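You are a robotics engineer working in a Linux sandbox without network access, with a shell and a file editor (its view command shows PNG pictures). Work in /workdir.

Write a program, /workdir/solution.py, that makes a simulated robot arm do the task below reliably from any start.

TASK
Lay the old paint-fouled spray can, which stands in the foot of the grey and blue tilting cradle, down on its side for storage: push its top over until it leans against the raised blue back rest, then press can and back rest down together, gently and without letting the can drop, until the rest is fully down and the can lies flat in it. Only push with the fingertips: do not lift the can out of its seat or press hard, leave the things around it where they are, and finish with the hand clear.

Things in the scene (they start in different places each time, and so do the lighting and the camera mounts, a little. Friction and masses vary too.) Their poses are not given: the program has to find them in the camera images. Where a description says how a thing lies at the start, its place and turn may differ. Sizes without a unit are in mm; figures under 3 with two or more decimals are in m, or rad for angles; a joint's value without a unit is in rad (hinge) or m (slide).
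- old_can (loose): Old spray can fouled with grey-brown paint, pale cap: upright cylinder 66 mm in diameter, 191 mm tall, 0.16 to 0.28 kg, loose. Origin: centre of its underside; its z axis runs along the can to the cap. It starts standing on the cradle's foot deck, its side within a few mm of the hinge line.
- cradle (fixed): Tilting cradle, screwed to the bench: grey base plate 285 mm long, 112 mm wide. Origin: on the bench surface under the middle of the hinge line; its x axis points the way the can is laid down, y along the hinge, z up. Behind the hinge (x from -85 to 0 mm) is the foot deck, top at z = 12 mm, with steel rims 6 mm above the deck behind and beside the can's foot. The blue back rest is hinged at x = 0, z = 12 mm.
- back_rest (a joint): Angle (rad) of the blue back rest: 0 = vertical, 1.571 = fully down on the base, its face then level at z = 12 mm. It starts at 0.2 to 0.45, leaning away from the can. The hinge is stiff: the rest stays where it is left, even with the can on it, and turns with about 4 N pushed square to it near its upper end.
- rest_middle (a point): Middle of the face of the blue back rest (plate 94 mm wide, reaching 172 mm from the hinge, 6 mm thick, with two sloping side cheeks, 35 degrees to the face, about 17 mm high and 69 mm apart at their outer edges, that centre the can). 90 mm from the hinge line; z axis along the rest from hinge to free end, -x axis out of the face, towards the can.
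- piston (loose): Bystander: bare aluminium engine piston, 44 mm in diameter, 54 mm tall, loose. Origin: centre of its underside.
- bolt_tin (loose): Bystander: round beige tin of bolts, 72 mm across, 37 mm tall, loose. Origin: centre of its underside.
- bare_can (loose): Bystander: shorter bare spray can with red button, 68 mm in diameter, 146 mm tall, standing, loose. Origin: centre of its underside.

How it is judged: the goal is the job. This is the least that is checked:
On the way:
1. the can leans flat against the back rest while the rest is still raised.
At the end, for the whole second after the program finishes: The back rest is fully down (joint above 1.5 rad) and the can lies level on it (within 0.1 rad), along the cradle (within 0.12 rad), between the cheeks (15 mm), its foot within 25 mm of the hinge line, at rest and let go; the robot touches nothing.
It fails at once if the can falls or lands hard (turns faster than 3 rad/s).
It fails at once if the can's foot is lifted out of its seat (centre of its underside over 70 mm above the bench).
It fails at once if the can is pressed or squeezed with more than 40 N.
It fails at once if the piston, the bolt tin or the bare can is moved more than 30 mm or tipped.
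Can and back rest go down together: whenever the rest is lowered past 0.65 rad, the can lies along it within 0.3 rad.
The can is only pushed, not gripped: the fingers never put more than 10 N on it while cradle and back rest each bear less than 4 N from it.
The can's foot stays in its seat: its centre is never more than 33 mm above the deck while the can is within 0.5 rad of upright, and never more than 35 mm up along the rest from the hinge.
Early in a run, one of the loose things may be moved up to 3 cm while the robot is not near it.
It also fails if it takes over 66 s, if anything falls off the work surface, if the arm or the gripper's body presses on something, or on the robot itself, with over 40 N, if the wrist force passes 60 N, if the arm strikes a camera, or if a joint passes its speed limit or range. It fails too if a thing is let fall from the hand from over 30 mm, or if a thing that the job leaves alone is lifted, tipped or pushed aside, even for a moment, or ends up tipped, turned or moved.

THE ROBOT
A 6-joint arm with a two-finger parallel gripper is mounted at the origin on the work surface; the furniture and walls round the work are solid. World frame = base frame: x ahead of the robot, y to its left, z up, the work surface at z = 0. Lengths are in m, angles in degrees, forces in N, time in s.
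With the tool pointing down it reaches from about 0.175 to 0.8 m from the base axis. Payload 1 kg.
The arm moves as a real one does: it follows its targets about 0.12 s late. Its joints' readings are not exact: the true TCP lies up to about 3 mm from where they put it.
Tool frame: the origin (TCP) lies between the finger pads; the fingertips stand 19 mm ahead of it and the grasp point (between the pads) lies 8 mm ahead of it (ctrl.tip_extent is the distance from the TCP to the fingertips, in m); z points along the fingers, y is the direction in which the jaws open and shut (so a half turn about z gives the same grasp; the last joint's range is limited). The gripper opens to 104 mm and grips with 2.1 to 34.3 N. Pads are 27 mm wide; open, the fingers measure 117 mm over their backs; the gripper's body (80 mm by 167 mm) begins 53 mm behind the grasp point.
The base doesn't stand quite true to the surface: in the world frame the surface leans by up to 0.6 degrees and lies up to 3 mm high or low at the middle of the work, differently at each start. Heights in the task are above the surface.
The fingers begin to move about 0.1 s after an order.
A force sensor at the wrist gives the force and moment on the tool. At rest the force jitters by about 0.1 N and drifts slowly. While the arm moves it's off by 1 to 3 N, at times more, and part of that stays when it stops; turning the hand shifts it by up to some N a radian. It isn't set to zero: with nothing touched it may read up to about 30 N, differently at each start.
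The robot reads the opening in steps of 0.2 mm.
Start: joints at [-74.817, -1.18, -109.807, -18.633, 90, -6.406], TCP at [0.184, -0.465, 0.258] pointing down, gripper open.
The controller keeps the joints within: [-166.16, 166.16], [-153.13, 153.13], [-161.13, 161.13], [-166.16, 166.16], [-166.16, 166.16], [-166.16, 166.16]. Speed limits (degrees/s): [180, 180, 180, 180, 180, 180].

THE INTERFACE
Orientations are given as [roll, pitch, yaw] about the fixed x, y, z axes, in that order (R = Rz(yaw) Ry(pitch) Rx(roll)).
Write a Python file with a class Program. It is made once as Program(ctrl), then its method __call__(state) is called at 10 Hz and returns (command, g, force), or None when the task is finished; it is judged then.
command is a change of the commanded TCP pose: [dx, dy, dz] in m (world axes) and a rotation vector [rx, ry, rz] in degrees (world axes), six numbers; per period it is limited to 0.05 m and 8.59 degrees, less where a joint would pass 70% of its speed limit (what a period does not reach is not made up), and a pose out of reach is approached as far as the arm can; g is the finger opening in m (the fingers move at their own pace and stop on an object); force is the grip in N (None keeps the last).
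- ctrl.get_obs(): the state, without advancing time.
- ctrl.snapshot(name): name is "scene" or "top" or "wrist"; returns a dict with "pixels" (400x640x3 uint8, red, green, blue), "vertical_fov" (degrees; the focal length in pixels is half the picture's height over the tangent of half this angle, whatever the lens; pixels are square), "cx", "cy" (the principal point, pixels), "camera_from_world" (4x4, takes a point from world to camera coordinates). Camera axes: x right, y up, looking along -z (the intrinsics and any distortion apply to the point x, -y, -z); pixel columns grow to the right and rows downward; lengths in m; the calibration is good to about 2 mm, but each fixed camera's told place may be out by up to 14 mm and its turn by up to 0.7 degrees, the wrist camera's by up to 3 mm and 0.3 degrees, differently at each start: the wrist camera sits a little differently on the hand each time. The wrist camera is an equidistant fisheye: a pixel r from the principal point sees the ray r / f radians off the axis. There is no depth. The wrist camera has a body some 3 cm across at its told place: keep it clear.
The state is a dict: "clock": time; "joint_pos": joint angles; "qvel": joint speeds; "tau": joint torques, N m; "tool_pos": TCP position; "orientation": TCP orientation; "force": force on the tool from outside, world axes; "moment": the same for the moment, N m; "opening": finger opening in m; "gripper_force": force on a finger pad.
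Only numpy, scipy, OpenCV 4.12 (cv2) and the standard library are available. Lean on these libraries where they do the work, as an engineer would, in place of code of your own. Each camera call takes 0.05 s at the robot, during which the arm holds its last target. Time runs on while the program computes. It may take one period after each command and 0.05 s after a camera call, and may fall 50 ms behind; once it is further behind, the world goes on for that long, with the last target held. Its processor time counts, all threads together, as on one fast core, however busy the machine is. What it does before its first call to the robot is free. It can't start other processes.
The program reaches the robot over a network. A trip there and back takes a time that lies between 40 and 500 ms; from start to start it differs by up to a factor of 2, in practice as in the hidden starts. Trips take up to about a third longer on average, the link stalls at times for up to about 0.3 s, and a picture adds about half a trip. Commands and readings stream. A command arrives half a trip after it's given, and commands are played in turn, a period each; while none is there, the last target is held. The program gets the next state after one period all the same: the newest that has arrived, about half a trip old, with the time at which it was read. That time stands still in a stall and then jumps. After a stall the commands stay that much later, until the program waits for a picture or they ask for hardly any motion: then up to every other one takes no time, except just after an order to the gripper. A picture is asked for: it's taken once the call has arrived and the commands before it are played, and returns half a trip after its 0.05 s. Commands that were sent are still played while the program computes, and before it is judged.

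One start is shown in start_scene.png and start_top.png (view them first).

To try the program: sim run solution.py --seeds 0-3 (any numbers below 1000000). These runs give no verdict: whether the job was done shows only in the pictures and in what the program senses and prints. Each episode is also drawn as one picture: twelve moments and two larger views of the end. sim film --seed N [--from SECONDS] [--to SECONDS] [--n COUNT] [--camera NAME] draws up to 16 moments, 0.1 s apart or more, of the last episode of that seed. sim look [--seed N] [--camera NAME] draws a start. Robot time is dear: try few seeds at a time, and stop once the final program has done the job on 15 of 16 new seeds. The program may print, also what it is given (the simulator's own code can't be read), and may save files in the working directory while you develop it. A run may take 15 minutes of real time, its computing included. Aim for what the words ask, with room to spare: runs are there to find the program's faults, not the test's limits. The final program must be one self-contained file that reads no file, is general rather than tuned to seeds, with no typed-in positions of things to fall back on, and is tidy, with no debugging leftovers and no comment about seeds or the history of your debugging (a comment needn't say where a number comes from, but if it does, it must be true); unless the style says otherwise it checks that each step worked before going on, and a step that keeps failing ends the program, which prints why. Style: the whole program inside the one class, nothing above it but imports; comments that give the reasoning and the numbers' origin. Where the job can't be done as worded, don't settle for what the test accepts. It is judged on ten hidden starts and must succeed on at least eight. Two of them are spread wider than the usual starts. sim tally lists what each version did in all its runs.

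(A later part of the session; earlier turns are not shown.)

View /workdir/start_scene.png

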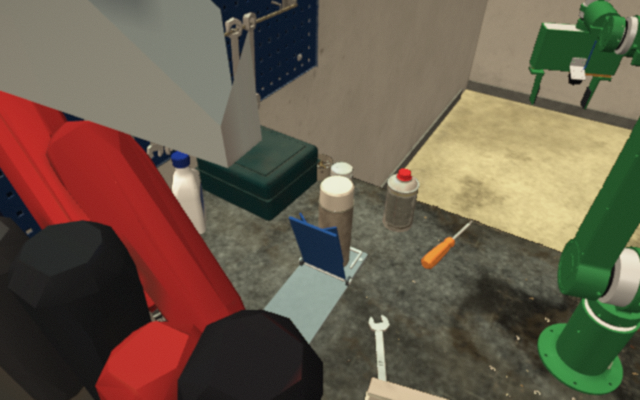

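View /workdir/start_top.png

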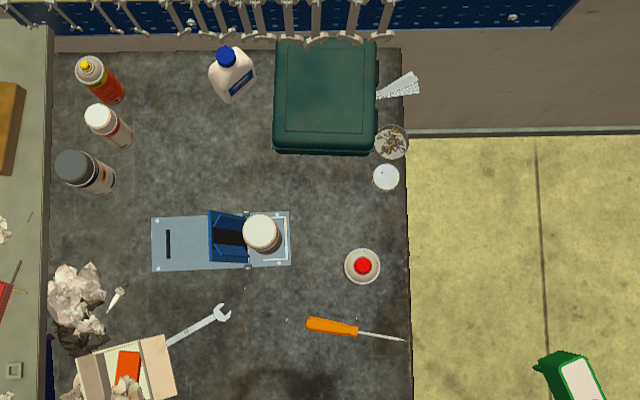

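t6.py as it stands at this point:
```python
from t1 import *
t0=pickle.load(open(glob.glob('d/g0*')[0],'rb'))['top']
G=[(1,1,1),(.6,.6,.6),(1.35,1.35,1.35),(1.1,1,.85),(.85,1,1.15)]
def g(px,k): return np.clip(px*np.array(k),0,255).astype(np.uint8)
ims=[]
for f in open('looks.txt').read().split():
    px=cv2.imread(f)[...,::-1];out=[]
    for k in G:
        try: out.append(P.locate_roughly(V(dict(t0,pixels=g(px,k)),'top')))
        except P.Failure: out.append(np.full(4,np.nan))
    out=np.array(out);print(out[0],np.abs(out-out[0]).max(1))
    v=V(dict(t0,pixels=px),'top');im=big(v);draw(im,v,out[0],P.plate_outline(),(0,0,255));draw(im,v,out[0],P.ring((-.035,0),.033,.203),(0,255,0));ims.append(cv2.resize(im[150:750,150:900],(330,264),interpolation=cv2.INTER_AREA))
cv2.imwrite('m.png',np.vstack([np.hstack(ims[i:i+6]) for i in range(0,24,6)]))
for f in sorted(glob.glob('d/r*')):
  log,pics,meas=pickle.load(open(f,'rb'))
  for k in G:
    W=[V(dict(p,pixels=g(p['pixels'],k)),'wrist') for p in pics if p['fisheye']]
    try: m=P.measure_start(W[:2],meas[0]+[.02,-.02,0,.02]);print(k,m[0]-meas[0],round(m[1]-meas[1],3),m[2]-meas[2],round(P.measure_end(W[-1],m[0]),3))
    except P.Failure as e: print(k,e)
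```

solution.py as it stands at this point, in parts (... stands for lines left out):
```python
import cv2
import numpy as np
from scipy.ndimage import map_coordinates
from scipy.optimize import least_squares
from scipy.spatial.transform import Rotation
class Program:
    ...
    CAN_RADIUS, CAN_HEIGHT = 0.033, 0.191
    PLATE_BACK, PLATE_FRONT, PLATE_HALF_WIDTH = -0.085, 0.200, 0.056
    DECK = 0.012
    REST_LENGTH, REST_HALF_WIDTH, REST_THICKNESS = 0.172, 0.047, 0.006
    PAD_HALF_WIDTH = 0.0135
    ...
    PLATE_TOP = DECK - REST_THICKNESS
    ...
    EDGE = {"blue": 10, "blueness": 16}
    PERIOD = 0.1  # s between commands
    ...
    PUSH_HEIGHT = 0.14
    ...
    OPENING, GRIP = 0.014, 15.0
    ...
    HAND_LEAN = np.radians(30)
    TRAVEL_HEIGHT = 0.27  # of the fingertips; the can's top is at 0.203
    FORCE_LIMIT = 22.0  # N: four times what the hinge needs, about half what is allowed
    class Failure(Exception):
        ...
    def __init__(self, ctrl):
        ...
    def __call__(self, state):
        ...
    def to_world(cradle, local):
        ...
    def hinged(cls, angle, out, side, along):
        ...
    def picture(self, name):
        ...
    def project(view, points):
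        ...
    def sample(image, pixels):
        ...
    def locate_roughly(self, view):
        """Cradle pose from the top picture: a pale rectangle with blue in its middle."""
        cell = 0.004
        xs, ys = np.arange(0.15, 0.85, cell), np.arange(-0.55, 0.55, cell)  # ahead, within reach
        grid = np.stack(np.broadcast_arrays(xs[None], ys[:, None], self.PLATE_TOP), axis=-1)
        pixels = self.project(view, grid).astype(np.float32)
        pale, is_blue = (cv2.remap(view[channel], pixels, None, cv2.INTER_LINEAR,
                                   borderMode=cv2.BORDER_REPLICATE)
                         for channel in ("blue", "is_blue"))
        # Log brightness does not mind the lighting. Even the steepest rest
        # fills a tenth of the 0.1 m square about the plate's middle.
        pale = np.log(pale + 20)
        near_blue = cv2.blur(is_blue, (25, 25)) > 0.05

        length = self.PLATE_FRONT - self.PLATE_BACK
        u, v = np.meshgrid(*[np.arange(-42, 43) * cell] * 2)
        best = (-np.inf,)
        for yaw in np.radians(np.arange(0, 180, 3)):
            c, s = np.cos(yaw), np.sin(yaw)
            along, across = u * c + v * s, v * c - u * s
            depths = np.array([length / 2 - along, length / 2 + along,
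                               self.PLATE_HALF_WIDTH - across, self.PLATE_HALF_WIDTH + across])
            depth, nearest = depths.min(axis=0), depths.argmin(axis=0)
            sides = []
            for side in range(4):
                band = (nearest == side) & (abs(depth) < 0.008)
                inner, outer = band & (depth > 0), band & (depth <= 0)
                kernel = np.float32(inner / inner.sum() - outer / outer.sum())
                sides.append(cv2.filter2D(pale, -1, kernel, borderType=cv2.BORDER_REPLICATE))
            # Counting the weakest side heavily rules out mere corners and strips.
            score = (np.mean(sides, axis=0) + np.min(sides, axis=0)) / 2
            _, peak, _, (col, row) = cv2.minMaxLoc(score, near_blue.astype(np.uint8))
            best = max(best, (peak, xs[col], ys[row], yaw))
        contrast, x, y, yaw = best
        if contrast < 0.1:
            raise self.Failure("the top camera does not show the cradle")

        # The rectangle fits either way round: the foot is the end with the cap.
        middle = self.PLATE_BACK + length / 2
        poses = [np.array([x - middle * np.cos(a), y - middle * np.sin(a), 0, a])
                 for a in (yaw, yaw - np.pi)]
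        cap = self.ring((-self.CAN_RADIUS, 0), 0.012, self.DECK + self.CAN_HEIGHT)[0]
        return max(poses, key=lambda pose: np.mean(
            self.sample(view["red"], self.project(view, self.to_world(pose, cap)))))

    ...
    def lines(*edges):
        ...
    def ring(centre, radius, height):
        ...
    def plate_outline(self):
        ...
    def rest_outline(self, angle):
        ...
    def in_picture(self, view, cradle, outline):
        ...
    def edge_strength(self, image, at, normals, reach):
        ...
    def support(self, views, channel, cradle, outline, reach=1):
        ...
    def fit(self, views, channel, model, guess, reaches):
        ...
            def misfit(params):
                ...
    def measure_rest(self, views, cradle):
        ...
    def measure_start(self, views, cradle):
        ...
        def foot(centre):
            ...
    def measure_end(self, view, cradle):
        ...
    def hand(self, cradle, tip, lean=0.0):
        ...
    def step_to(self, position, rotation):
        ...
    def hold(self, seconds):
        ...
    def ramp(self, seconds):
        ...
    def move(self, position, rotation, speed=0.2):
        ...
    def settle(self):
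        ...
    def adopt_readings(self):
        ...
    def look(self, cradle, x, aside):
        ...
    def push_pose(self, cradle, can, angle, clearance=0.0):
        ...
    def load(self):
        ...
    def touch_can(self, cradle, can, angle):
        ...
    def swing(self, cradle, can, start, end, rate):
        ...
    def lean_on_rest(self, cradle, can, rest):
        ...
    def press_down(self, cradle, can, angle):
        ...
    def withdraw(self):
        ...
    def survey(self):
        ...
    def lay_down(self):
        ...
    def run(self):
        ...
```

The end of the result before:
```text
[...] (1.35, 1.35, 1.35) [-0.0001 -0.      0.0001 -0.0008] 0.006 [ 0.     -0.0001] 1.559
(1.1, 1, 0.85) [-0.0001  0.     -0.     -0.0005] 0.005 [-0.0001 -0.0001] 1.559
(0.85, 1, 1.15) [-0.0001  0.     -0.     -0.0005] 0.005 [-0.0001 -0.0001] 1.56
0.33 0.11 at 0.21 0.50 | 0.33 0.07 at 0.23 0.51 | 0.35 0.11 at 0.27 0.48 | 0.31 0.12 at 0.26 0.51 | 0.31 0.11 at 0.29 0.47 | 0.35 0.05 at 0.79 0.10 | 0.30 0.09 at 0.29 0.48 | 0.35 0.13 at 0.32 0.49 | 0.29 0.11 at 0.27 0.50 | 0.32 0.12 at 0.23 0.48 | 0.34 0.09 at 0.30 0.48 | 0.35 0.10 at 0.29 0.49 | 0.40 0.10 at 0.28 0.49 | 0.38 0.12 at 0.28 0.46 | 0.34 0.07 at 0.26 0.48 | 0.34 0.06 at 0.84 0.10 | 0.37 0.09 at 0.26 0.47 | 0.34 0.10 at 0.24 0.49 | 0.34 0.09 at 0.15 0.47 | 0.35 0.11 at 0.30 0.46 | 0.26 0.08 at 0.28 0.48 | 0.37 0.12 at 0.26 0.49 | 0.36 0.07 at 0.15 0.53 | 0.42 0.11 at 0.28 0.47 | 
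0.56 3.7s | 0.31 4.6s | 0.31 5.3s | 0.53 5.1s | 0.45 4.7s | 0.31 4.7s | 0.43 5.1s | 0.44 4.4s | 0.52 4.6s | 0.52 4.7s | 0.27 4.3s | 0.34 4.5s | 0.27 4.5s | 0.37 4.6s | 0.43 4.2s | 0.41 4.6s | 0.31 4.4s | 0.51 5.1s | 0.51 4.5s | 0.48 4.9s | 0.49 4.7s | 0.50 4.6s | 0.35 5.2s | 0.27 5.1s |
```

```bash
cd /workdir; python3 - <<'E'
s=open('solution.py').read()
a=s.index("        # Log brightness"); b=s.index("        if contrast <")
s=s[:a]+'''        # Log brightness does not mind the lighting. The rest fills a quarter
        # or more of the 0.1 m square about the plate's middle.
        pale = np.log(pale + 20)
        rows, cols = np.nonzero(cv2.blur(is_blue, (25, 25)) > 0.08)
        if not len(rows):
            raise self.Failure("the top camera does not show the blue rest")

        half, w = (self.PLATE_FRONT - self.PLATE_BACK) / 2, self.PLATE_HALF_WIDTH
        points, _, inward = self.lines(
            *[((k * half, -w, 0), (k * half, w, 0), (-k, 0, 0), 16) for k in (-1, 1)],
            *[((-half, k * w, 0), (half, k * w, 0), (0, -k, 0), 16) for k in (-1, 1)])
        best = (-np.inf,)
        for yaw in np.radians(np.arange(0, 180, 2)):
            cells = (np.rint(self.to_world((0, 0, 0, yaw), points + depth * inward) / cell).astype(int)
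                     for depth in (0.005, -0.005))
            inner, outer = (pale[np.clip(rows[:, None] + c[:, 1], 0, len(ys) - 1),
                                 np.clip(cols[:, None] + c[:, 0], 0, len(xs) - 1)] for c in cells)
            sides = (inner - outer).reshape(len(rows), 4, -1).mean(axis=2)
            # Counting the weakest side heavily rules out mere corners and strips.
            score = (sides.mean(axis=1) + sides.min(axis=1)) / 2
            peak = score.argmax()
            best = max(best, (score[peak], xs[cols[peak]], ys[rows[peak]], yaw))
        contrast, x, y, yaw = best
'''+s[b:]
s=s.replace("if contrast < 0.1:","if contrast < 0.15:  # the cradle gives 0.3 or more").replace("self.PLATE_BACK + length / 2","self.PLATE_BACK + half")
open('solution.py','w').write(s)
E
sed 's/        if contrast </        print("%.2f"%contrast,end=" ")\n        if contrast </' solution.py > /tmp/solution.py; cp t1.py t6.py /tmp/; time PYTHONPATH=/tmp python3 /tmp/t6.py | head -24; cat solution.py
```

```text
import cv2
import numpy as np
from scipy.ndimage import map_coordinates
from scipy.optimize import least_squares
from scipy.spatial.transform import Rotation


class Program:
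    """Tip the old can against the back rest and press both flat.

    The top camera finds the cradle roughly, and two wrist pictures fix cradle,
    rest and can to a few mm. The nearly shut fingertips then follow the circle
    that one spot on the can's back describes about the hinge, so that they
    neither slide on the can nor drag it from its seat. The last millimetres
    are felt with the force sensor.

    Lengths are in m and angles in rad. A cradle pose is (x, y, z, yaw) in the
    world; "local" points are in the cradle's frame.
    """

    # Sizes from the task description.
    CAN_RADIUS, CAN_HEIGHT = 0.033, 0.191
    PLATE_BACK, PLATE_FRONT, PLATE_HALF_WIDTH = -0.085, 0.200, 0.056
    DECK = 0.012
    REST_LENGTH, REST_HALF_WIDTH, REST_THICKNESS = 0.172, 0.047, 0.006
    PAD_HALF_WIDTH = 0.0135
    # The base plate's top can be no higher than the lowered rest's underside.
    PLATE_TOP = DECK - REST_THICKNESS

    # Grey levels over 2 px that count as an edge. The rest's edges are strong,
    # and the higher bar keeps the can's paint stains from passing for them.
    EDGE = {"blue": 10, "blueness": 16}
    PERIOD = 0.1  # s between commands

    # The fingertips push here on the can: below the cap's seam (0.15 in the
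    # pictures) and well short of the rest's end, beyond which a push would
    # lever the foot up. The hinge's 4 N at 0.172 become about 5 N.
    PUSH_HEIGHT = 0.14
    # Slightly parted, the two fingertips straddle the can and keep it from
    # rolling aside, yet stand far too close together to grip it.
    OPENING, GRIP = 0.014, 15.0
    # Leaning the hand puts only its tips on the upright can, with the gripper's
    # body clear of the cap and some 30 mm higher than the 146 mm bare can.
    HAND_LEAN = np.radians(30)
    TRAVEL_HEIGHT = 0.27  # of the fingertips; the can's top is at 0.203
    FORCE_LIMIT = 22.0  # N: four times what the hinge needs, about half what is allowed

    class Failure(Exception):
        """A step did not work; the text says why."""

    def __init__(self, ctrl):
        self.ctrl = ctrl
        self.state = None
        self.position = self.rotation = None  # commanded TCP pose
        self.home = None  # the pose at the start
        self.force_zero = None  # the force sensor's free reading, while at the can
        self.steps = self.run()

    def __call__(self, state):
        self.state = state
        command = next(self.steps, None)
        return None if command is None else (command, self.OPENING, self.GRIP)

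    # ---------------------------------------------------------------- geometry

    @staticmethod
    def to_world(cradle, local):
        return Rotation.from_euler("z", cradle[3]).apply(local) + cradle[:3]

    @classmethod
    def hinged(cls, angle, out, side, along):
        """Local point `out` from the face of a rest at `angle`, `along` from its hinge."""
        c, s = np.cos(angle), np.sin(angle)
        return np.stack(np.broadcast_arrays(along * s - out * c, side,
                                            cls.DECK + along * c + out * s), axis=-1)

    # ----------------------------------------------------------------- cameras

    def picture(self, name):
        view = dict(self.ctrl.snapshot(name))
        view["fisheye"] = name == "wrist"
        view["focal"] = len(view["pixels"]) / 2 / np.tan(np.radians(view["vertical_fov"]) / 2)
        view["eye"] = np.linalg.inv(view["camera_from_world"])[:3, 3]
        colours = cv2.GaussianBlur(view["pixels"].astype(np.float32), (0, 0), 0.7) + 1
        # The grey bench fills most of a picture, so the median gives the light's tint.
        sparse = colours[::4, ::4]
        red, green, blue = cv2.split(colours * np.median(sparse[..., 1:2] / sparse, axis=(0, 1)))
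        # The bluish grey plate stands out from bench and brown can in the blue
        # channel, the cap in the red one, the rest by its excess of blue.
        # That excess is about 0.45 of the rest's blue and under 0.2 on pale things.
        blueness = blue - np.maximum(red, green)
        view.update(red=red, blue=blue, blueness=blueness,
                    is_blue=np.float32(blueness > 0.28 * blue))
        return view

    @staticmethod
    def project(view, points):
        pose = np.asarray(view["camera_from_world"])
        p = (points @ pose[:3, :3].T + pose[:3, 3]) * (1, -1, -1)
        off_axis = np.maximum(np.hypot(p[..., 0], p[..., 1]), 1e-9)
        scale = np.arctan2(off_axis, p[..., 2]) / off_axis if view["fisheye"] else 1 / p[..., 2]
        return p[..., :2] * (view["focal"] * scale)[..., None] + (view["cx"], view["cy"])

    @staticmethod
    def sample(image, pixels):
        """Image values at (column, row) places; NaN outside the picture."""
        return map_coordinates(image, [pixels[..., 1], pixels[..., 0]], order=1, cval=np.nan)

    def locate_roughly(self, view):
        """Cradle pose from the top picture: a pale rectangle with blue in its middle."""
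        cell = 0.004
        xs, ys = np.arange(0.15, 0.85, cell), np.arange(-0.55, 0.55, cell)  # ahead, within reach
        grid = np.stack(np.broadcast_arrays(xs[None], ys[:, None], self.PLATE_TOP), axis=-1)
        pixels = self.project(view, grid).astype(np.float32)
        pale, is_blue = (cv2.remap(view[channel], pixels, None, cv2.INTER_LINEAR,
                                   borderMode=cv2.BORDER_REPLICATE)
                         for channel in ("blue", "is_blue"))
        # Log brightness does not mind the lighting. The rest fills a quarter
        # or more of the 0.1 m square about the plate's middle.
        pale = np.log(pale + 20)
        rows, cols = np.nonzero(cv2.blur(is_blue, (25, 25)) > 0.08)
        if not len(rows):
            raise self.Failure("the top camera does not show the blue rest")

        half, w = (self.PLATE_FRONT - self.PLATE_BACK) / 2, self.PLATE_HALF_WIDTH
        points, _, inward = self.lines(
            *[((k * half, -w, 0), (k * half, w, 0), (-k, 0, 0), 16) for k in (-1, 1)],
            *[((-half, k * w, 0), (half, k * w, 0), (0, -k, 0), 16) for k in (-1, 1)])
        best = (-np.inf,)
        for yaw in np.radians(np.arange(0, 180, 2)):
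            cells = (np.rint(self.to_world((0, 0, 0, yaw), points + depth * inward) / cell).astype(int)
                     for depth in (0.005, -0.005))
            inner, outer = (pale[np.clip(rows[:, None] + c[:, 1], 0, len(ys) - 1),
                                 np.clip(cols[:, None] + c[:, 0], 0, len(xs) - 1)] for c in cells)
            sides = (inner - outer).reshape(len(rows), 4, -1).mean(axis=2)
            # Counting the weakest side heavily rules out mere corners and strips.
            score = (sides.mean(axis=1) + sides.min(axis=1)) / 2
            peak = score.argmax()
            best = max(best, (score[peak], xs[cols[peak]], ys[rows[peak]], yaw))
        contrast, x, y, yaw = best
        if contrast < 0.15:  # the cradle gives 0.3 or more
            raise self.Failure("the top camera does not show the cradle")

        # The rectangle fits either way round: the foot is the end with the cap.
        middle = self.PLATE_BACK + half
        poses = [np.array([x - middle * np.cos(a), y - middle * np.sin(a), 0, a])
                 for a in (yaw, yaw - np.pi)]
        cap = self.ring((-self.CAN_RADIUS, 0), 0.012, self.DECK + self.CAN_HEIGHT)[0]
        return max(poses, key=lambda pose: np.mean(
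            self.sample(view["red"], self.project(view, self.to_world(pose, cap)))))

    # ----------------------------------------------------------- outline fitting
    # An outline is (points, tangents, directions to its brighter side), all local.

    @staticmethod
    def lines(*edges):
        """Outline of straight edges, each (start, end, brighter side, number of points)."""
        parts = []
        for start, end, bright, count in edges:
            points = np.linspace(start, end, count + 2)[1:-1]
            tangent = np.subtract(end, start) / np.linalg.norm(np.subtract(end, start))
            parts.append(np.broadcast_arrays(points, tangent, np.asarray(bright, float)))
        return np.concatenate(parts, axis=1)

    @staticmethod
    def ring(centre, radius, height):
        """Outline of a level circle that is brighter outside."""
        turn = np.linspace(0, 2 * np.pi, 48, endpoint=False)
        radial = np.column_stack([np.cos(turn), np.sin(turn), 0 * turn])
        return np.array([radial * radius + (*centre, height), np.cross((0, 0, 1), radial), radial])

    def plate_outline(self):
        back, front, w = self.PLATE_BACK, self.PLATE_FRONT, self.PLATE_HALF_WIDTH
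        edges = [((back, -w, self.DECK), (back, w, self.DECK), (1, 0, 0), 20),
                 ((front, -w, self.PLATE_TOP), (front, w, self.PLATE_TOP), (-1, 0, 0), 20)]
        for y in (-w, w):
            edges += [((back, y, self.DECK), (-0.01, y, self.DECK), (0, -y, 0), 10),
                      ((0.01, y, self.PLATE_TOP), (front, y, self.PLATE_TOP), (0, -y, 0), 30)]
        return self.lines(*edges)

    def rest_outline(self, angle):
        """Sides and free end of the rest as seen from above."""
        w = self.REST_HALF_WIDTH
        (low_a, top_a), (low_b, top_b) = (
            self.hinged(angle, 0, y, np.array([0.02, self.REST_LENGTH])) for y in (-w, w))
        # The plate's thickness shows at the free end while the rest is raised.
        thickness = (self.REST_THICKNESS * np.cos(angle), 0, 0)
        return self.lines((low_a, top_a, (0, 1, 0), 20), (low_b, top_b, (0, -1, 0), 20),
                          (top_a + thickness, top_b + thickness, low_a - top_a, 20))

    def in_picture(self, view, cradle, outline):
        """Pixels of an outline and its unit normals there, pointing to the brighter side."""
        points, tangents, bright = outline
        at, ahead, aside = (self.project(view, self.to_world(cradle, p))
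                            for p in (points, points + 1e-3 * tangents, points + 1e-3 * bright))
        normals = (ahead - at)[:, ::-1] * (1, -1)
        normals *= np.sign(np.sum(normals * (aside - at), axis=1))[:, None]
        return at, normals / np.maximum(np.linalg.norm(normals, axis=1), 1e-9)[:, None]

    def edge_strength(self, image, at, normals, reach):
        """Rise in brightness over 2 px, every half pixel within `reach` px along each normal."""
        offsets = np.arange(-reach - 1, reach + 1.1, 0.5)
        profile = self.sample(image, at[:, None] + offsets[:, None] * normals[:, None])
        return offsets[2:-2], np.nan_to_num(profile[:, 4:] - profile[:, :-4])

    def support(self, views, channel, cradle, outline, reach=1):
        """Share of an outline's points with an edge nearby, over all views."""
        strengths = [self.edge_strength(view[channel], *self.in_picture(view, cradle, outline),
                                        reach)[1] for view in views]
        return np.mean(np.max(strengths, axis=2) > self.EDGE[channel])

    def fit(self, views, channel, model, guess, reaches):
        """Move `guess` until model(guess, view) = (cradle, outline) lies on the edges.

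        Each round seeks the strongest edge within a shorter reach (px). Hidden
        points find no edge or a wrong one, which the robust loss discounts.
        """
        for reach in reaches:
            matches = []
            for view in views:
                at, normals = self.in_picture(view, *model(guess))
                offsets, strength = self.edge_strength(view[channel], at, normals, reach)
                edge = at + offsets[strength.argmax(axis=1), None] * normals
                found = strength.max(axis=1) > self.EDGE[channel]
                matches.append((view, edge, normals * found[:, None]))

            def misfit(params):
                cradle, outline = model(params)
                points = self.to_world(cradle, outline[0])
                return np.concatenate([np.sum((self.project(view, points) - edge) * normals, axis=1)
                                       for view, edge, normals in matches])

            guess = least_squares(misfit, guess, loss="cauchy", f_scale=max(reach / 4, 1),
                                  x_scale=0.01, max_nfev=12).x
        return guess

    def measure_rest(self, views, cradle):
        angles = np.arange(0.1, 1.62, 0.02)
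        shares = [self.support(views, "blueness", cradle, self.rest_outline(a), 2) for a in angles]
        if max(shares) < 0.25:  # a lying can hides all but one side, a third of the points
            raise self.Failure("the wrist camera does not show the back rest")
        return self.fit(views, "blueness", lambda p: (cradle, self.rest_outline(p[0])),
                        [angles[np.argmax(shares)]], (5, 3))[0]

    def measure_start(self, views, cradle):
        """Cradle pose, rest angle and local place of the standing can."""
        plate = self.plate_outline()
        # The top camera can be out by 30 mm, about as far as the black buffer
        # lies from the plate's end. Trying every shift first lets the whole
        # outline decide, not the strongest single edge.
        shifts = np.arange(-0.036, 0.037, 0.006)
        cradle = max((cradle + (dx, dy, 0, 0) for dx in shifts for dy in shifts),
                     key=lambda pose: self.support(views, "blue", pose, plate, 4))
        cradle = self.fit(views, "blue", lambda p: (p, plate), cradle, (10, 6, 3))
        if self.support(views, "blue", cradle, plate) < 0.55 or abs(cradle[2]) > 0.015:
            raise self.Failure("the cradle's outline does not fit the wrist pictures")

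        def foot(centre):
            return cradle, self.ring(centre, self.CAN_RADIUS, self.DECK)

        can = self.fit(views, "blue", foot, [-self.CAN_RADIUS, 0], (9, 5, 3))
        if self.support(views, "blue", *foot(can)) < 0.35:
            raise self.Failure("the can does not stand in the cradle's foot")
        return cradle, self.measure_rest(views, cradle), can

    def measure_end(self, view, cradle):
        """Rest angle after pressing, provided that the can lies along its middle."""
        plate = self.plate_outline()
        cradle = self.fit([view], "blue", lambda p: (p, plate), cradle, (6, 3))
        rest = self.measure_rest([view], cradle)
        # Points well inside a well-laid can: without it they would show blue.
        inside = self.hinged(rest, self.CAN_RADIUS, np.array([[-0.02], [0.02]]),
                             np.linspace(0.025, 0.165, 15)).reshape(-1, 3)
        seen = self.sample(view["is_blue"], self.project(view, self.to_world(cradle, inside)))
        if np.mean(seen < 0.5) < 0.9:
            raise self.Failure("the can does not lie between the cheeks")
        return rest

    # ------------------------------------------------------------------ motion
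    # Motions are generators that yield one command per period.

    def hand(self, cradle, tip, lean=0.0):
        """TCP pose with the fingertips' leading corner at the local point `tip`.

        The jaws open across the cradle and the camera trails, away from the
        can's top. `lean` swings the fingers forward from straight down.
        """
        rotation = Rotation.from_euler("yz", [np.pi - lean, cradle[3]])
        corner = rotation.apply((-self.PAD_HALF_WIDTH, 0, self.ctrl.tip_extent))
        return self.to_world(cradle, tip) - corner, rotation

    def step_to(self, position, rotation):
        command = np.r_[position - self.position,
                        (rotation * self.rotation.inv()).as_rotvec(degrees=True)]
        self.position, self.rotation = position, rotation
        return command

    def hold(self, seconds):
        for _ in range(round(seconds / self.PERIOD)):
            yield np.zeros(6)

    def ramp(self, seconds):
        """Progress from 0 to 1 per period, starting and stopping softly."""
        count = max(int(np.ceil(seconds / self.PERIOD)), 4)
        return (1 - np.cos(np.pi * np.arange(1, count + 1) / count)) / 2

    def move(self, position, rotation, speed=0.2):
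        """Straight move at a mean `speed`, turning by at most 0.6 rad/s on average."""
        start, start_rotation = self.position, self.rotation
        turn = (rotation * start_rotation.inv()).as_rotvec()
        seconds = max(np.linalg.norm(position - start) / speed, np.linalg.norm(turn) / 0.6)
        for part in self.ramp(seconds):
            yield self.step_to(start + part * (position - start),
                               Rotation.from_rotvec(part * turn) * start_rotation)

    def settle(self):
        """Wait until the readings, late by a network trip, show the arm at rest near its target."""
        anchor = self.state
        for _ in range(40):
            yield np.zeros(6)
            if np.linalg.norm(self.state["tool_pos"] - anchor["tool_pos"]) > 0.0004:
                anchor = self.state
            elif (self.state["clock"] - anchor["clock"] > 0.25
                  and np.linalg.norm(self.state["tool_pos"] - self.position) < 0.008):
                return
        raise self.Failure("the arm does not reach its target")

    def adopt_readings(self):
        """Commands are relative, and their sum can end some mm off the pose that is read."""
        self.position = np.array(self.state["tool_pos"])
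        self.rotation = Rotation.from_euler("xyz", self.state["orientation"], degrees=True)

    def look(self, cradle, x, aside):
        """Wrist picture with the fingertips over local `x`, `aside` towards the robot."""
        towards_robot = np.sign(cradle[0] * np.sin(cradle[3]) - cradle[1] * np.cos(cradle[3]))
        yield from self.move(*self.hand(cradle, (x, aside * towards_robot, self.TRAVEL_HEIGHT)))
        yield from self.settle()
        self.adopt_readings()
        return self.picture("wrist")

    # ----------------------------------------------------------------- pushing

    def push_pose(self, cradle, can, angle, clearance=0.0):
        """Hand pose at the pushing spot of the can tilted by `angle`.

        `clearance` stands the hand off the can and as far up along it, which
        keeps the fingertips above a bare can standing just behind the cradle.
        """
        # The can turns about its foot's front edge. The cheeks centre it on
        # its way to the rest, and the hand is upright before the last stretch.
        side = np.interp(angle, (0, 0.4), (can[1], 0))
        lean = np.interp(angle, (0, 1.2), (self.HAND_LEAN, 0))
        back = self.CAN_RADIUS + np.sqrt(self.CAN_RADIUS ** 2 - (self.OPENING / 2) ** 2)
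        tip = self.hinged(angle, back + clearance, side, self.PUSH_HEIGHT + clearance)
        return self.hand(cradle, tip + (can[0] + self.CAN_RADIUS, 0, 0), lean)

    def load(self):
        """Force on the hand since it was last known to be free; too much ends the job."""
        force = self.state["force"] - self.force_zero
        if np.linalg.norm(force) > self.FORCE_LIMIT:
            raise self.Failure("the can meets too much resistance")
        return force

    def touch_can(self, cradle, can, angle):
        """Come down 18 mm off the pushing spot, zero the force sensor and close in."""
        position, rotation = self.push_pose(cradle, can, angle, clearance=0.018)
        yield from self.move(np.r_[position[:2], self.position[2]], rotation)
        yield from self.move(position, rotation, speed=0.1)
        yield from self.settle()
        self.adopt_readings()
        self.force_zero = self.state["force"].copy()
        yield from self.move(*self.push_pose(cradle, can, angle), speed=0.02)

    def swing(self, cradle, can, start, end, rate):
        """Push the can between two tilts at a mean `rate`; returns the loads felt."""
        loads = []
        for part in self.ramp((end - start) / rate):
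            yield self.step_to(*self.push_pose(cradle, can, start + part * (end - start)))
            loads.append(self.load())
        for command in self.settle():
            yield command
            loads.append(self.load())
        return np.array(loads)

    def lean_on_rest(self, cradle, can, rest):
        """Tip the can until the rest pushes back; returns the tilt reached."""
        # The gap at the hinge and the measuring errors take up to 0.07 rad.
        angle = 0
        for target in rest + np.array([0.11, 0.15, 0.19]):
            loads = yield from self.swing(cradle, can, angle, target, rate=0.12)
            angle = target
            # Tipping the can alone takes 0.6 N at most, turning the hinge 3 N or more.
            push = (np.cos(angle) * np.cos(cradle[3]), np.cos(angle) * np.sin(cradle[3]),
                    -np.sin(angle))
            if np.median(loads[-5:] @ push) < -1.3:
                yield from self.hold(0.5)
                return angle
        raise self.Failure("the can does not come to lean on the back rest")

    def press_down(self, cradle, can, angle):
        """Lower can and rest to 10 mm above the stop, then creep on until it is felt."""
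        nearly_down = np.pi / 2 - 0.01 / self.PUSH_HEIGHT
        loads = yield from self.swing(cradle, can, angle, nearly_down, rate=0.13)
        at_stop = np.median(loads[-10:, 2]) + 5  # N, well above the sensor's error in motion

        # On the stop the force grows by about 7 N per mm. Leading the late
        # readings by only 1 mm bounds the overshoot however slow the link is.
        angle, waited = nearly_down, 0
        offset = self.state["tool_pos"][2] - self.position[2]
        while self.load()[2] < at_stop:
            if angle > np.pi / 2 + 0.01 / self.PUSH_HEIGHT:
                raise self.Failure("no stop is felt under the can")
            lead = self.state["tool_pos"][2] - self.position[2] - offset
            if lead < 0.001:
                angle, waited = angle + 0.00025 / self.PUSH_HEIGHT, 0
            elif waited > 15:  # longer than any delay: the arm has sagged or stuck
                offset += lead
            else:
                waited += 1
            yield self.step_to(*self.push_pose(cradle, can, angle))

    def withdraw(self):
        """Take the fingertips straight back, then up to travel height."""
        self.force_zero = None
        back = self.position + self.rotation.apply((0, 0, -0.02))
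        yield from self.move(back, self.rotation, speed=0.03)
        yield from self.move(np.r_[back[:2], self.TRAVEL_HEIGHT + self.ctrl.tip_extent], self.rotation)

    # ----------------------------------------------------------------- the job

    def survey(self):
        """Cradle pose, rest angle and can's place, from fresh pictures if a try fails."""
        for tries_left in (1, 0):
            try:
                cradle = self.locate_roughly(self.picture("top"))
                views = []
                # From either side, so that what can and rest hide differs.
                for x, aside in ((0.13, 0.09), (0.09 + 0.03 * (1 - tries_left), -0.05)):
                    views.append((yield from self.look(cradle, x, aside)))
                return self.measure_start(views, cradle)
            except self.Failure:
                if not tries_left:
                    raise
                yield from self.move(*self.home)  # out of the top camera's way
                yield from self.settle()

    def lay_down(self):
        self.adopt_readings()
        self.home = self.position, self.rotation
        cradle, rest, can = yield from self.survey()
        yield from self.touch_can(cradle, can, 0)
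        angle = yield from self.lean_on_rest(cradle, can, rest)
        for tries_left in (1, 0):
            yield from self.press_down(cradle, can, angle)
            yield from self.withdraw()
            # The height of the lowered rest shows only from well to the side.
            view = yield from self.look(cradle, 0.14, 0.14)
            rest = self.measure_end(view, cradle)
            if rest > 1.53:
                print(f"The can lies in the cradle; the rest is seen at {rest:.2f} rad.")
                return
            if not tries_left or self.state["clock"] > 44:  # a second press takes up to 20 s
                break
            angle = rest - 0.05
            yield from self.touch_can(cradle, can, angle)
        raise self.Failure(f"the back rest stays up at {rest:.2f} rad")

    def run(self):
        try:
            yield from self.lay_down()
        except self.Failure as failure:
            print(f"Stopped: {failure}.")
            if self.force_zero is not None:
                yield from self.withdraw()
Traceback (most recent call last):
  File "/tmp/t6.py", line 1, in <module>
    from t1 import *
  File "/tmp/t1.py", line 1, in <module>
    import pickle,glob,cv2,numpy as np,time
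ModuleNotFoundError: No module named 'cv2'

real	0m0.060s
user	0m0.043s
sys	0m0.019s
```

```bash
cd /workdir; python3 - <<'E'
s=open('solution.py').read()
s=s.replace('''        view["eye"] = np.linalg.inv(view["camera_from_world"])[:3, 3]\n''','')
s=s.replace("model(guess, view) =","model(guess) =")
s=s.replace("takes 0.6 N at most, turning the hinge 3 N or more.","takes under 0.7 N; the hinge resists with about 3 N.")
s=s.replace("lever the foot up. The hinge's 4 N at 0.172 become about 5 N.","lever the foot up. The hinge needs 5 N at most at this height.".replace("5 N at most","3 to 5 N"))
s=s.replace('''            cells = (np.rint(self.to_world((0, 0, 0, yaw), points + depth * inward) / cell).astype(int)
                     for depth in (0.005, -0.005))
''','''            turned = (self.to_world((0, 0, 0, yaw), points + d * inward) for d in (0.005, -0.005))
            cells = (np.rint(p / cell).astype(int) for p in turned)
''')
s=s.replace('''        yield from self.move(np.r_[back[:2], self.TRAVEL_HEIGHT + self.ctrl.tip_extent], self.rotation)''','''        height = self.TRAVEL_HEIGHT + self.ctrl.tip_extent
        yield from self.move(np.r_[back[:2], height], self.rotation)''')
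s=s.replace('''        for tries_left in (1, 0):
            try:''','''        for shift, last_try in ((0, False), (0.03, True)):
            try:''').replace("((0.13, 0.09), (0.09 + 0.03 * (1 - tries_left), -0.05))","((0.13, 0.09 + shift), (0.09 + shift, -0.05))").replace('''                if not tries_left:
                    raise''','''                if last_try:
                    raise''').replace("for tries_left in (1, 0):","for last_try in (False, True):").replace("if not tries_left or self","if last_try or self")
open('solution.py','w').write(s)
E
mkdir -p /tmp/x; sed 's/        if contrast </        print("%.2f"%contrast,end=" ")\n        if contrast </' solution.py > /tmp/x/solution.py; cp t1.py t6.py /tmp/x; time python3 /tmp/x/t6.py | head -24
```

```text
0.49 0.45 0.51 0.49 0.49 [0.49   0.1205 0.     1.5708] [0. 0. 0. 0. 0.]
0.42 0.39 0.43 0.42 0.42 [0.538  0.1098 0.     1.7802] [0. 0. 0. 0. 0.]
0.47 0.43 0.47 0.47 0.47 [0.508  0.0568 0.     1.6755] [0. 0. 0. 0. 0.]
0.41 0.38 0.42 0.41 0.41 [0.5245 0.0807 0.     1.1868] [0. 0. 0. 0. 0.]
0.40 0.37 0.39 0.40 0.39 [0.516  0.0334 0.     1.7453] [0. 0. 0. 0. 0.]
0.45 0.42 0.47 0.45 0.46 [ 0.54   -0.0026  0.      1.3963] [0. 0. 0. 0. 0.]
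0.38 0.35 0.39 0.38 0.38 [0.488  0.0134 0.     1.7453] [0. 0. 0. 0. 0.]
0.45 0.41 0.45 0.45 0.45 [0.554  0.1018 0.     1.3614] [0. 0. 0. 0. 0.]
0.37 0.34 0.38 0.37 0.37 [0.5361 0.1342 0.     1.3265] [0.    0.    0.004 0.    0.   ]
0.40 0.37 0.41 0.40 0.40 [0.527  0.0912 0.     1.0821] [0. 0. 0. 0. 0.]
0.46 0.42 0.46 0.46 0.46 [ 0.6097 -0.      0.      1.9199] [0. 0. 0. 0. 0.]
0.47 0.43 0.46 0.47 0.47 [0.5632 0.0583 0.     2.0246] [0. 0. 0. 0. 0.]
0.49 0.44 0.50 0.49 0.49 [0.5854 0.0335 0.     1.9897] [0. 0. 0. 0. 0.]
0.51 0.47 0.52 0.51 0.51 [ 0.4681 -0.0538  0.      1.3265] [0. 0. 0. 0. 0.]
0.43 0.40 0.43 0.43 0.43 [0.4706 0.0615 0.     1.1519] [0. 0. 0. 0. 0.]
0.43 0.40 0.41 0.43 0.43 [0.5115 0.0407 0.     1.9548] [0. 0. 0. 0. 0.]
0.46 0.42 0.46 0.46 0.46 [ 0.532  -0.0672  0.      1.4661] [0. 0. 0. 0. 0.]
0.47 0.44 0.49 0.47 0.48 [0.4942 0.0867 0.     1.2915] [0. 0. 0. 0. 0.]
0.43 0.40 0.45 0.43 0.43 [0.5383 0.052  0.     1.2217] [0. 0. 0. 0. 0.]
0.48 0.44 0.44 0.48 0.47 [ 0.572  -0.0706  0.      1.3963] [0. 0. 0. 0. 0.]
0.36 0.33 0.37 0.36 0.36 [0.5368 0.0023 0.     1.117 ] [0. 0. 0. 0. 0.]
0.48 0.45 0.49 0.48 0.48 [ 0.4822 -0.0213  0.      1.2915] [0. 0. 0. 0. 0.]
0.46 0.42 0.46 0.46 0.46 [ 0.5058 -0.0613  0.      1.85  ] [0. 0. 0. 0. 0.]
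0.53 0.49 0.53 0.53 0.53 [ 0.5752 -0.0017  0.      2.0246] [0.    0.    0.004 0.    0.   ]

real	0m58.974s
user	0m58.853s
sys	0m0.717s
```

```bash
cd /workdir; sim run solution.py --seeds 100-105
```

```text
seed 100: ran (46.52 s, 0.47 s of it while the program computed)
  peaks (forces smoothed over 0.04 s; joint_speed as a share of its limit): {'wrist_N': 11.41, 'joint_speed': 0.29}
  printed:
    The can lies in the cradle; the rest is seen at 1.57 rad.
seed 101: ran (37.54 s, 0.3 s of it while the program computed)
  peaks (forces smoothed over 0.04 s; joint_speed as a share of its limit): {'wrist_N': 6.66, 'joint_speed': 0.36}
  printed:
    The can lies in the cradle; the rest is seen at 1.57 rad.
seed 102: ran (36.06 s, 0.39 s of it while the program computed)
  peaks (forces smoothed over 0.04 s; joint_speed as a share of its limit): {'wrist_N': 7.41, 'joint_speed': 0.4}
  printed:
    The can lies in the cradle; the rest is seen at 1.58 rad.
seed 103: ran (37.6 s, 0.28 s of it while the program computed)
  peaks (forces smoothed over 0.04 s; joint_speed as a share of its limit): {'wrist_N': 7.88, 'joint_speed': 0.37}
  printed:
    The can lies in the cradle; the rest is seen at 1.57 rad.
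seed 104: ran (37.12 s, 0.28 s of it while the program computed)
  peaks (forces smoothed over 0.04 s; joint_speed as a share of its limit): {'wrist_N': 7.68, 'joint_speed': 0.39}
  printed:
    The can lies in the cradle; the rest is seen at 1.58 rad.
seed 105: ran (39.55 s, 0.24 s of it while the program computed)
  peaks (forces smoothed over 0.04 s; joint_speed as a share of its limit): {'wrist_N': 7.9, 'joint_speed': 0.33}
  printed:
    The can lies in the cradle; the rest is seen at 1.57 rad.
seed 100 drawn, picture: /workdir/pics/film_16_100.png
seed 101 drawn, picture: /workdir/pics/film_16_101.png
seed 102 drawn, picture: /workdir/pics/film_16_102.png
seed 103 drawn, picture: /workdir/pics/film_16_103.png
seed 104 drawn, picture: /workdir/pics/film_16_104.png
seed 105 drawn, picture: /workdir/pics/film_16_105.png
6 run
```

```bash
cd /workdir; cat > mont.py <<'E'
import cv2,sys,glob,numpy as np
ims=[]
for s in sys.argv[1:]:
    im=cv2.imread(sorted(glob.glob(f'pics/film_*_{s}.png'))[-1])[675:]
    im=cv2.resize(im,None,fx=.8,fy=.8,interpolation=cv2.INTER_AREA);cv2.putText(im,s,(10,60),0,1,(255,255,255),2);ims.append(im)
cv2.imwrite('m.png',np.vstack([np.hstack(ims[i:i+2]) for i in range(0,len(ims),2)]))
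E
python3 mont.py 100 101 102 103 104 105; sim film --seed 100 --from 11 --to 30 --n 16 --camera top; sim tally
```

View /workdir/m.png

View /workdir/pics/film_16_100.png

```text
picture: /workdir/pics/part_2_100.png
version 1, g0.py: 1 runs, on seeds 0; peak wrist force 0 N, highest fall 0 mm, largest shift of a thing to be left alone 0 mm
version 2, g1.py: 2 runs, on seeds 0-1; peak wrist force 1 N, highest fall 0 mm, largest shift of a thing to be left alone 0 mm
version 3, dbg.py: 1 runs, on seeds 1; peak wrist force 5 N, highest fall 0 mm, largest shift of a thing to be left alone 0 mm
version 4, dbg.py: 1 runs, on seeds 1; peak wrist force 5 N, highest fall 0 mm, largest shift of a thing to be left alone 0 mm
version 5, dbg.py: 1 runs, on seeds 1; peak wrist force 9 N, highest fall 0 mm, largest shift of a thing to be left alone 0 mm
version 6, dbg.py: 4 runs, on seeds 2-5; peak wrist force 10 N, highest fall 0 mm, largest shift of a thing to be left alone 0 mm
version 7, solution.py as it stands: 6 runs, on seeds 100-105; peak wrist force 11 N, highest fall 0 mm, largest shift of a thing to be left alone 0 mm
```

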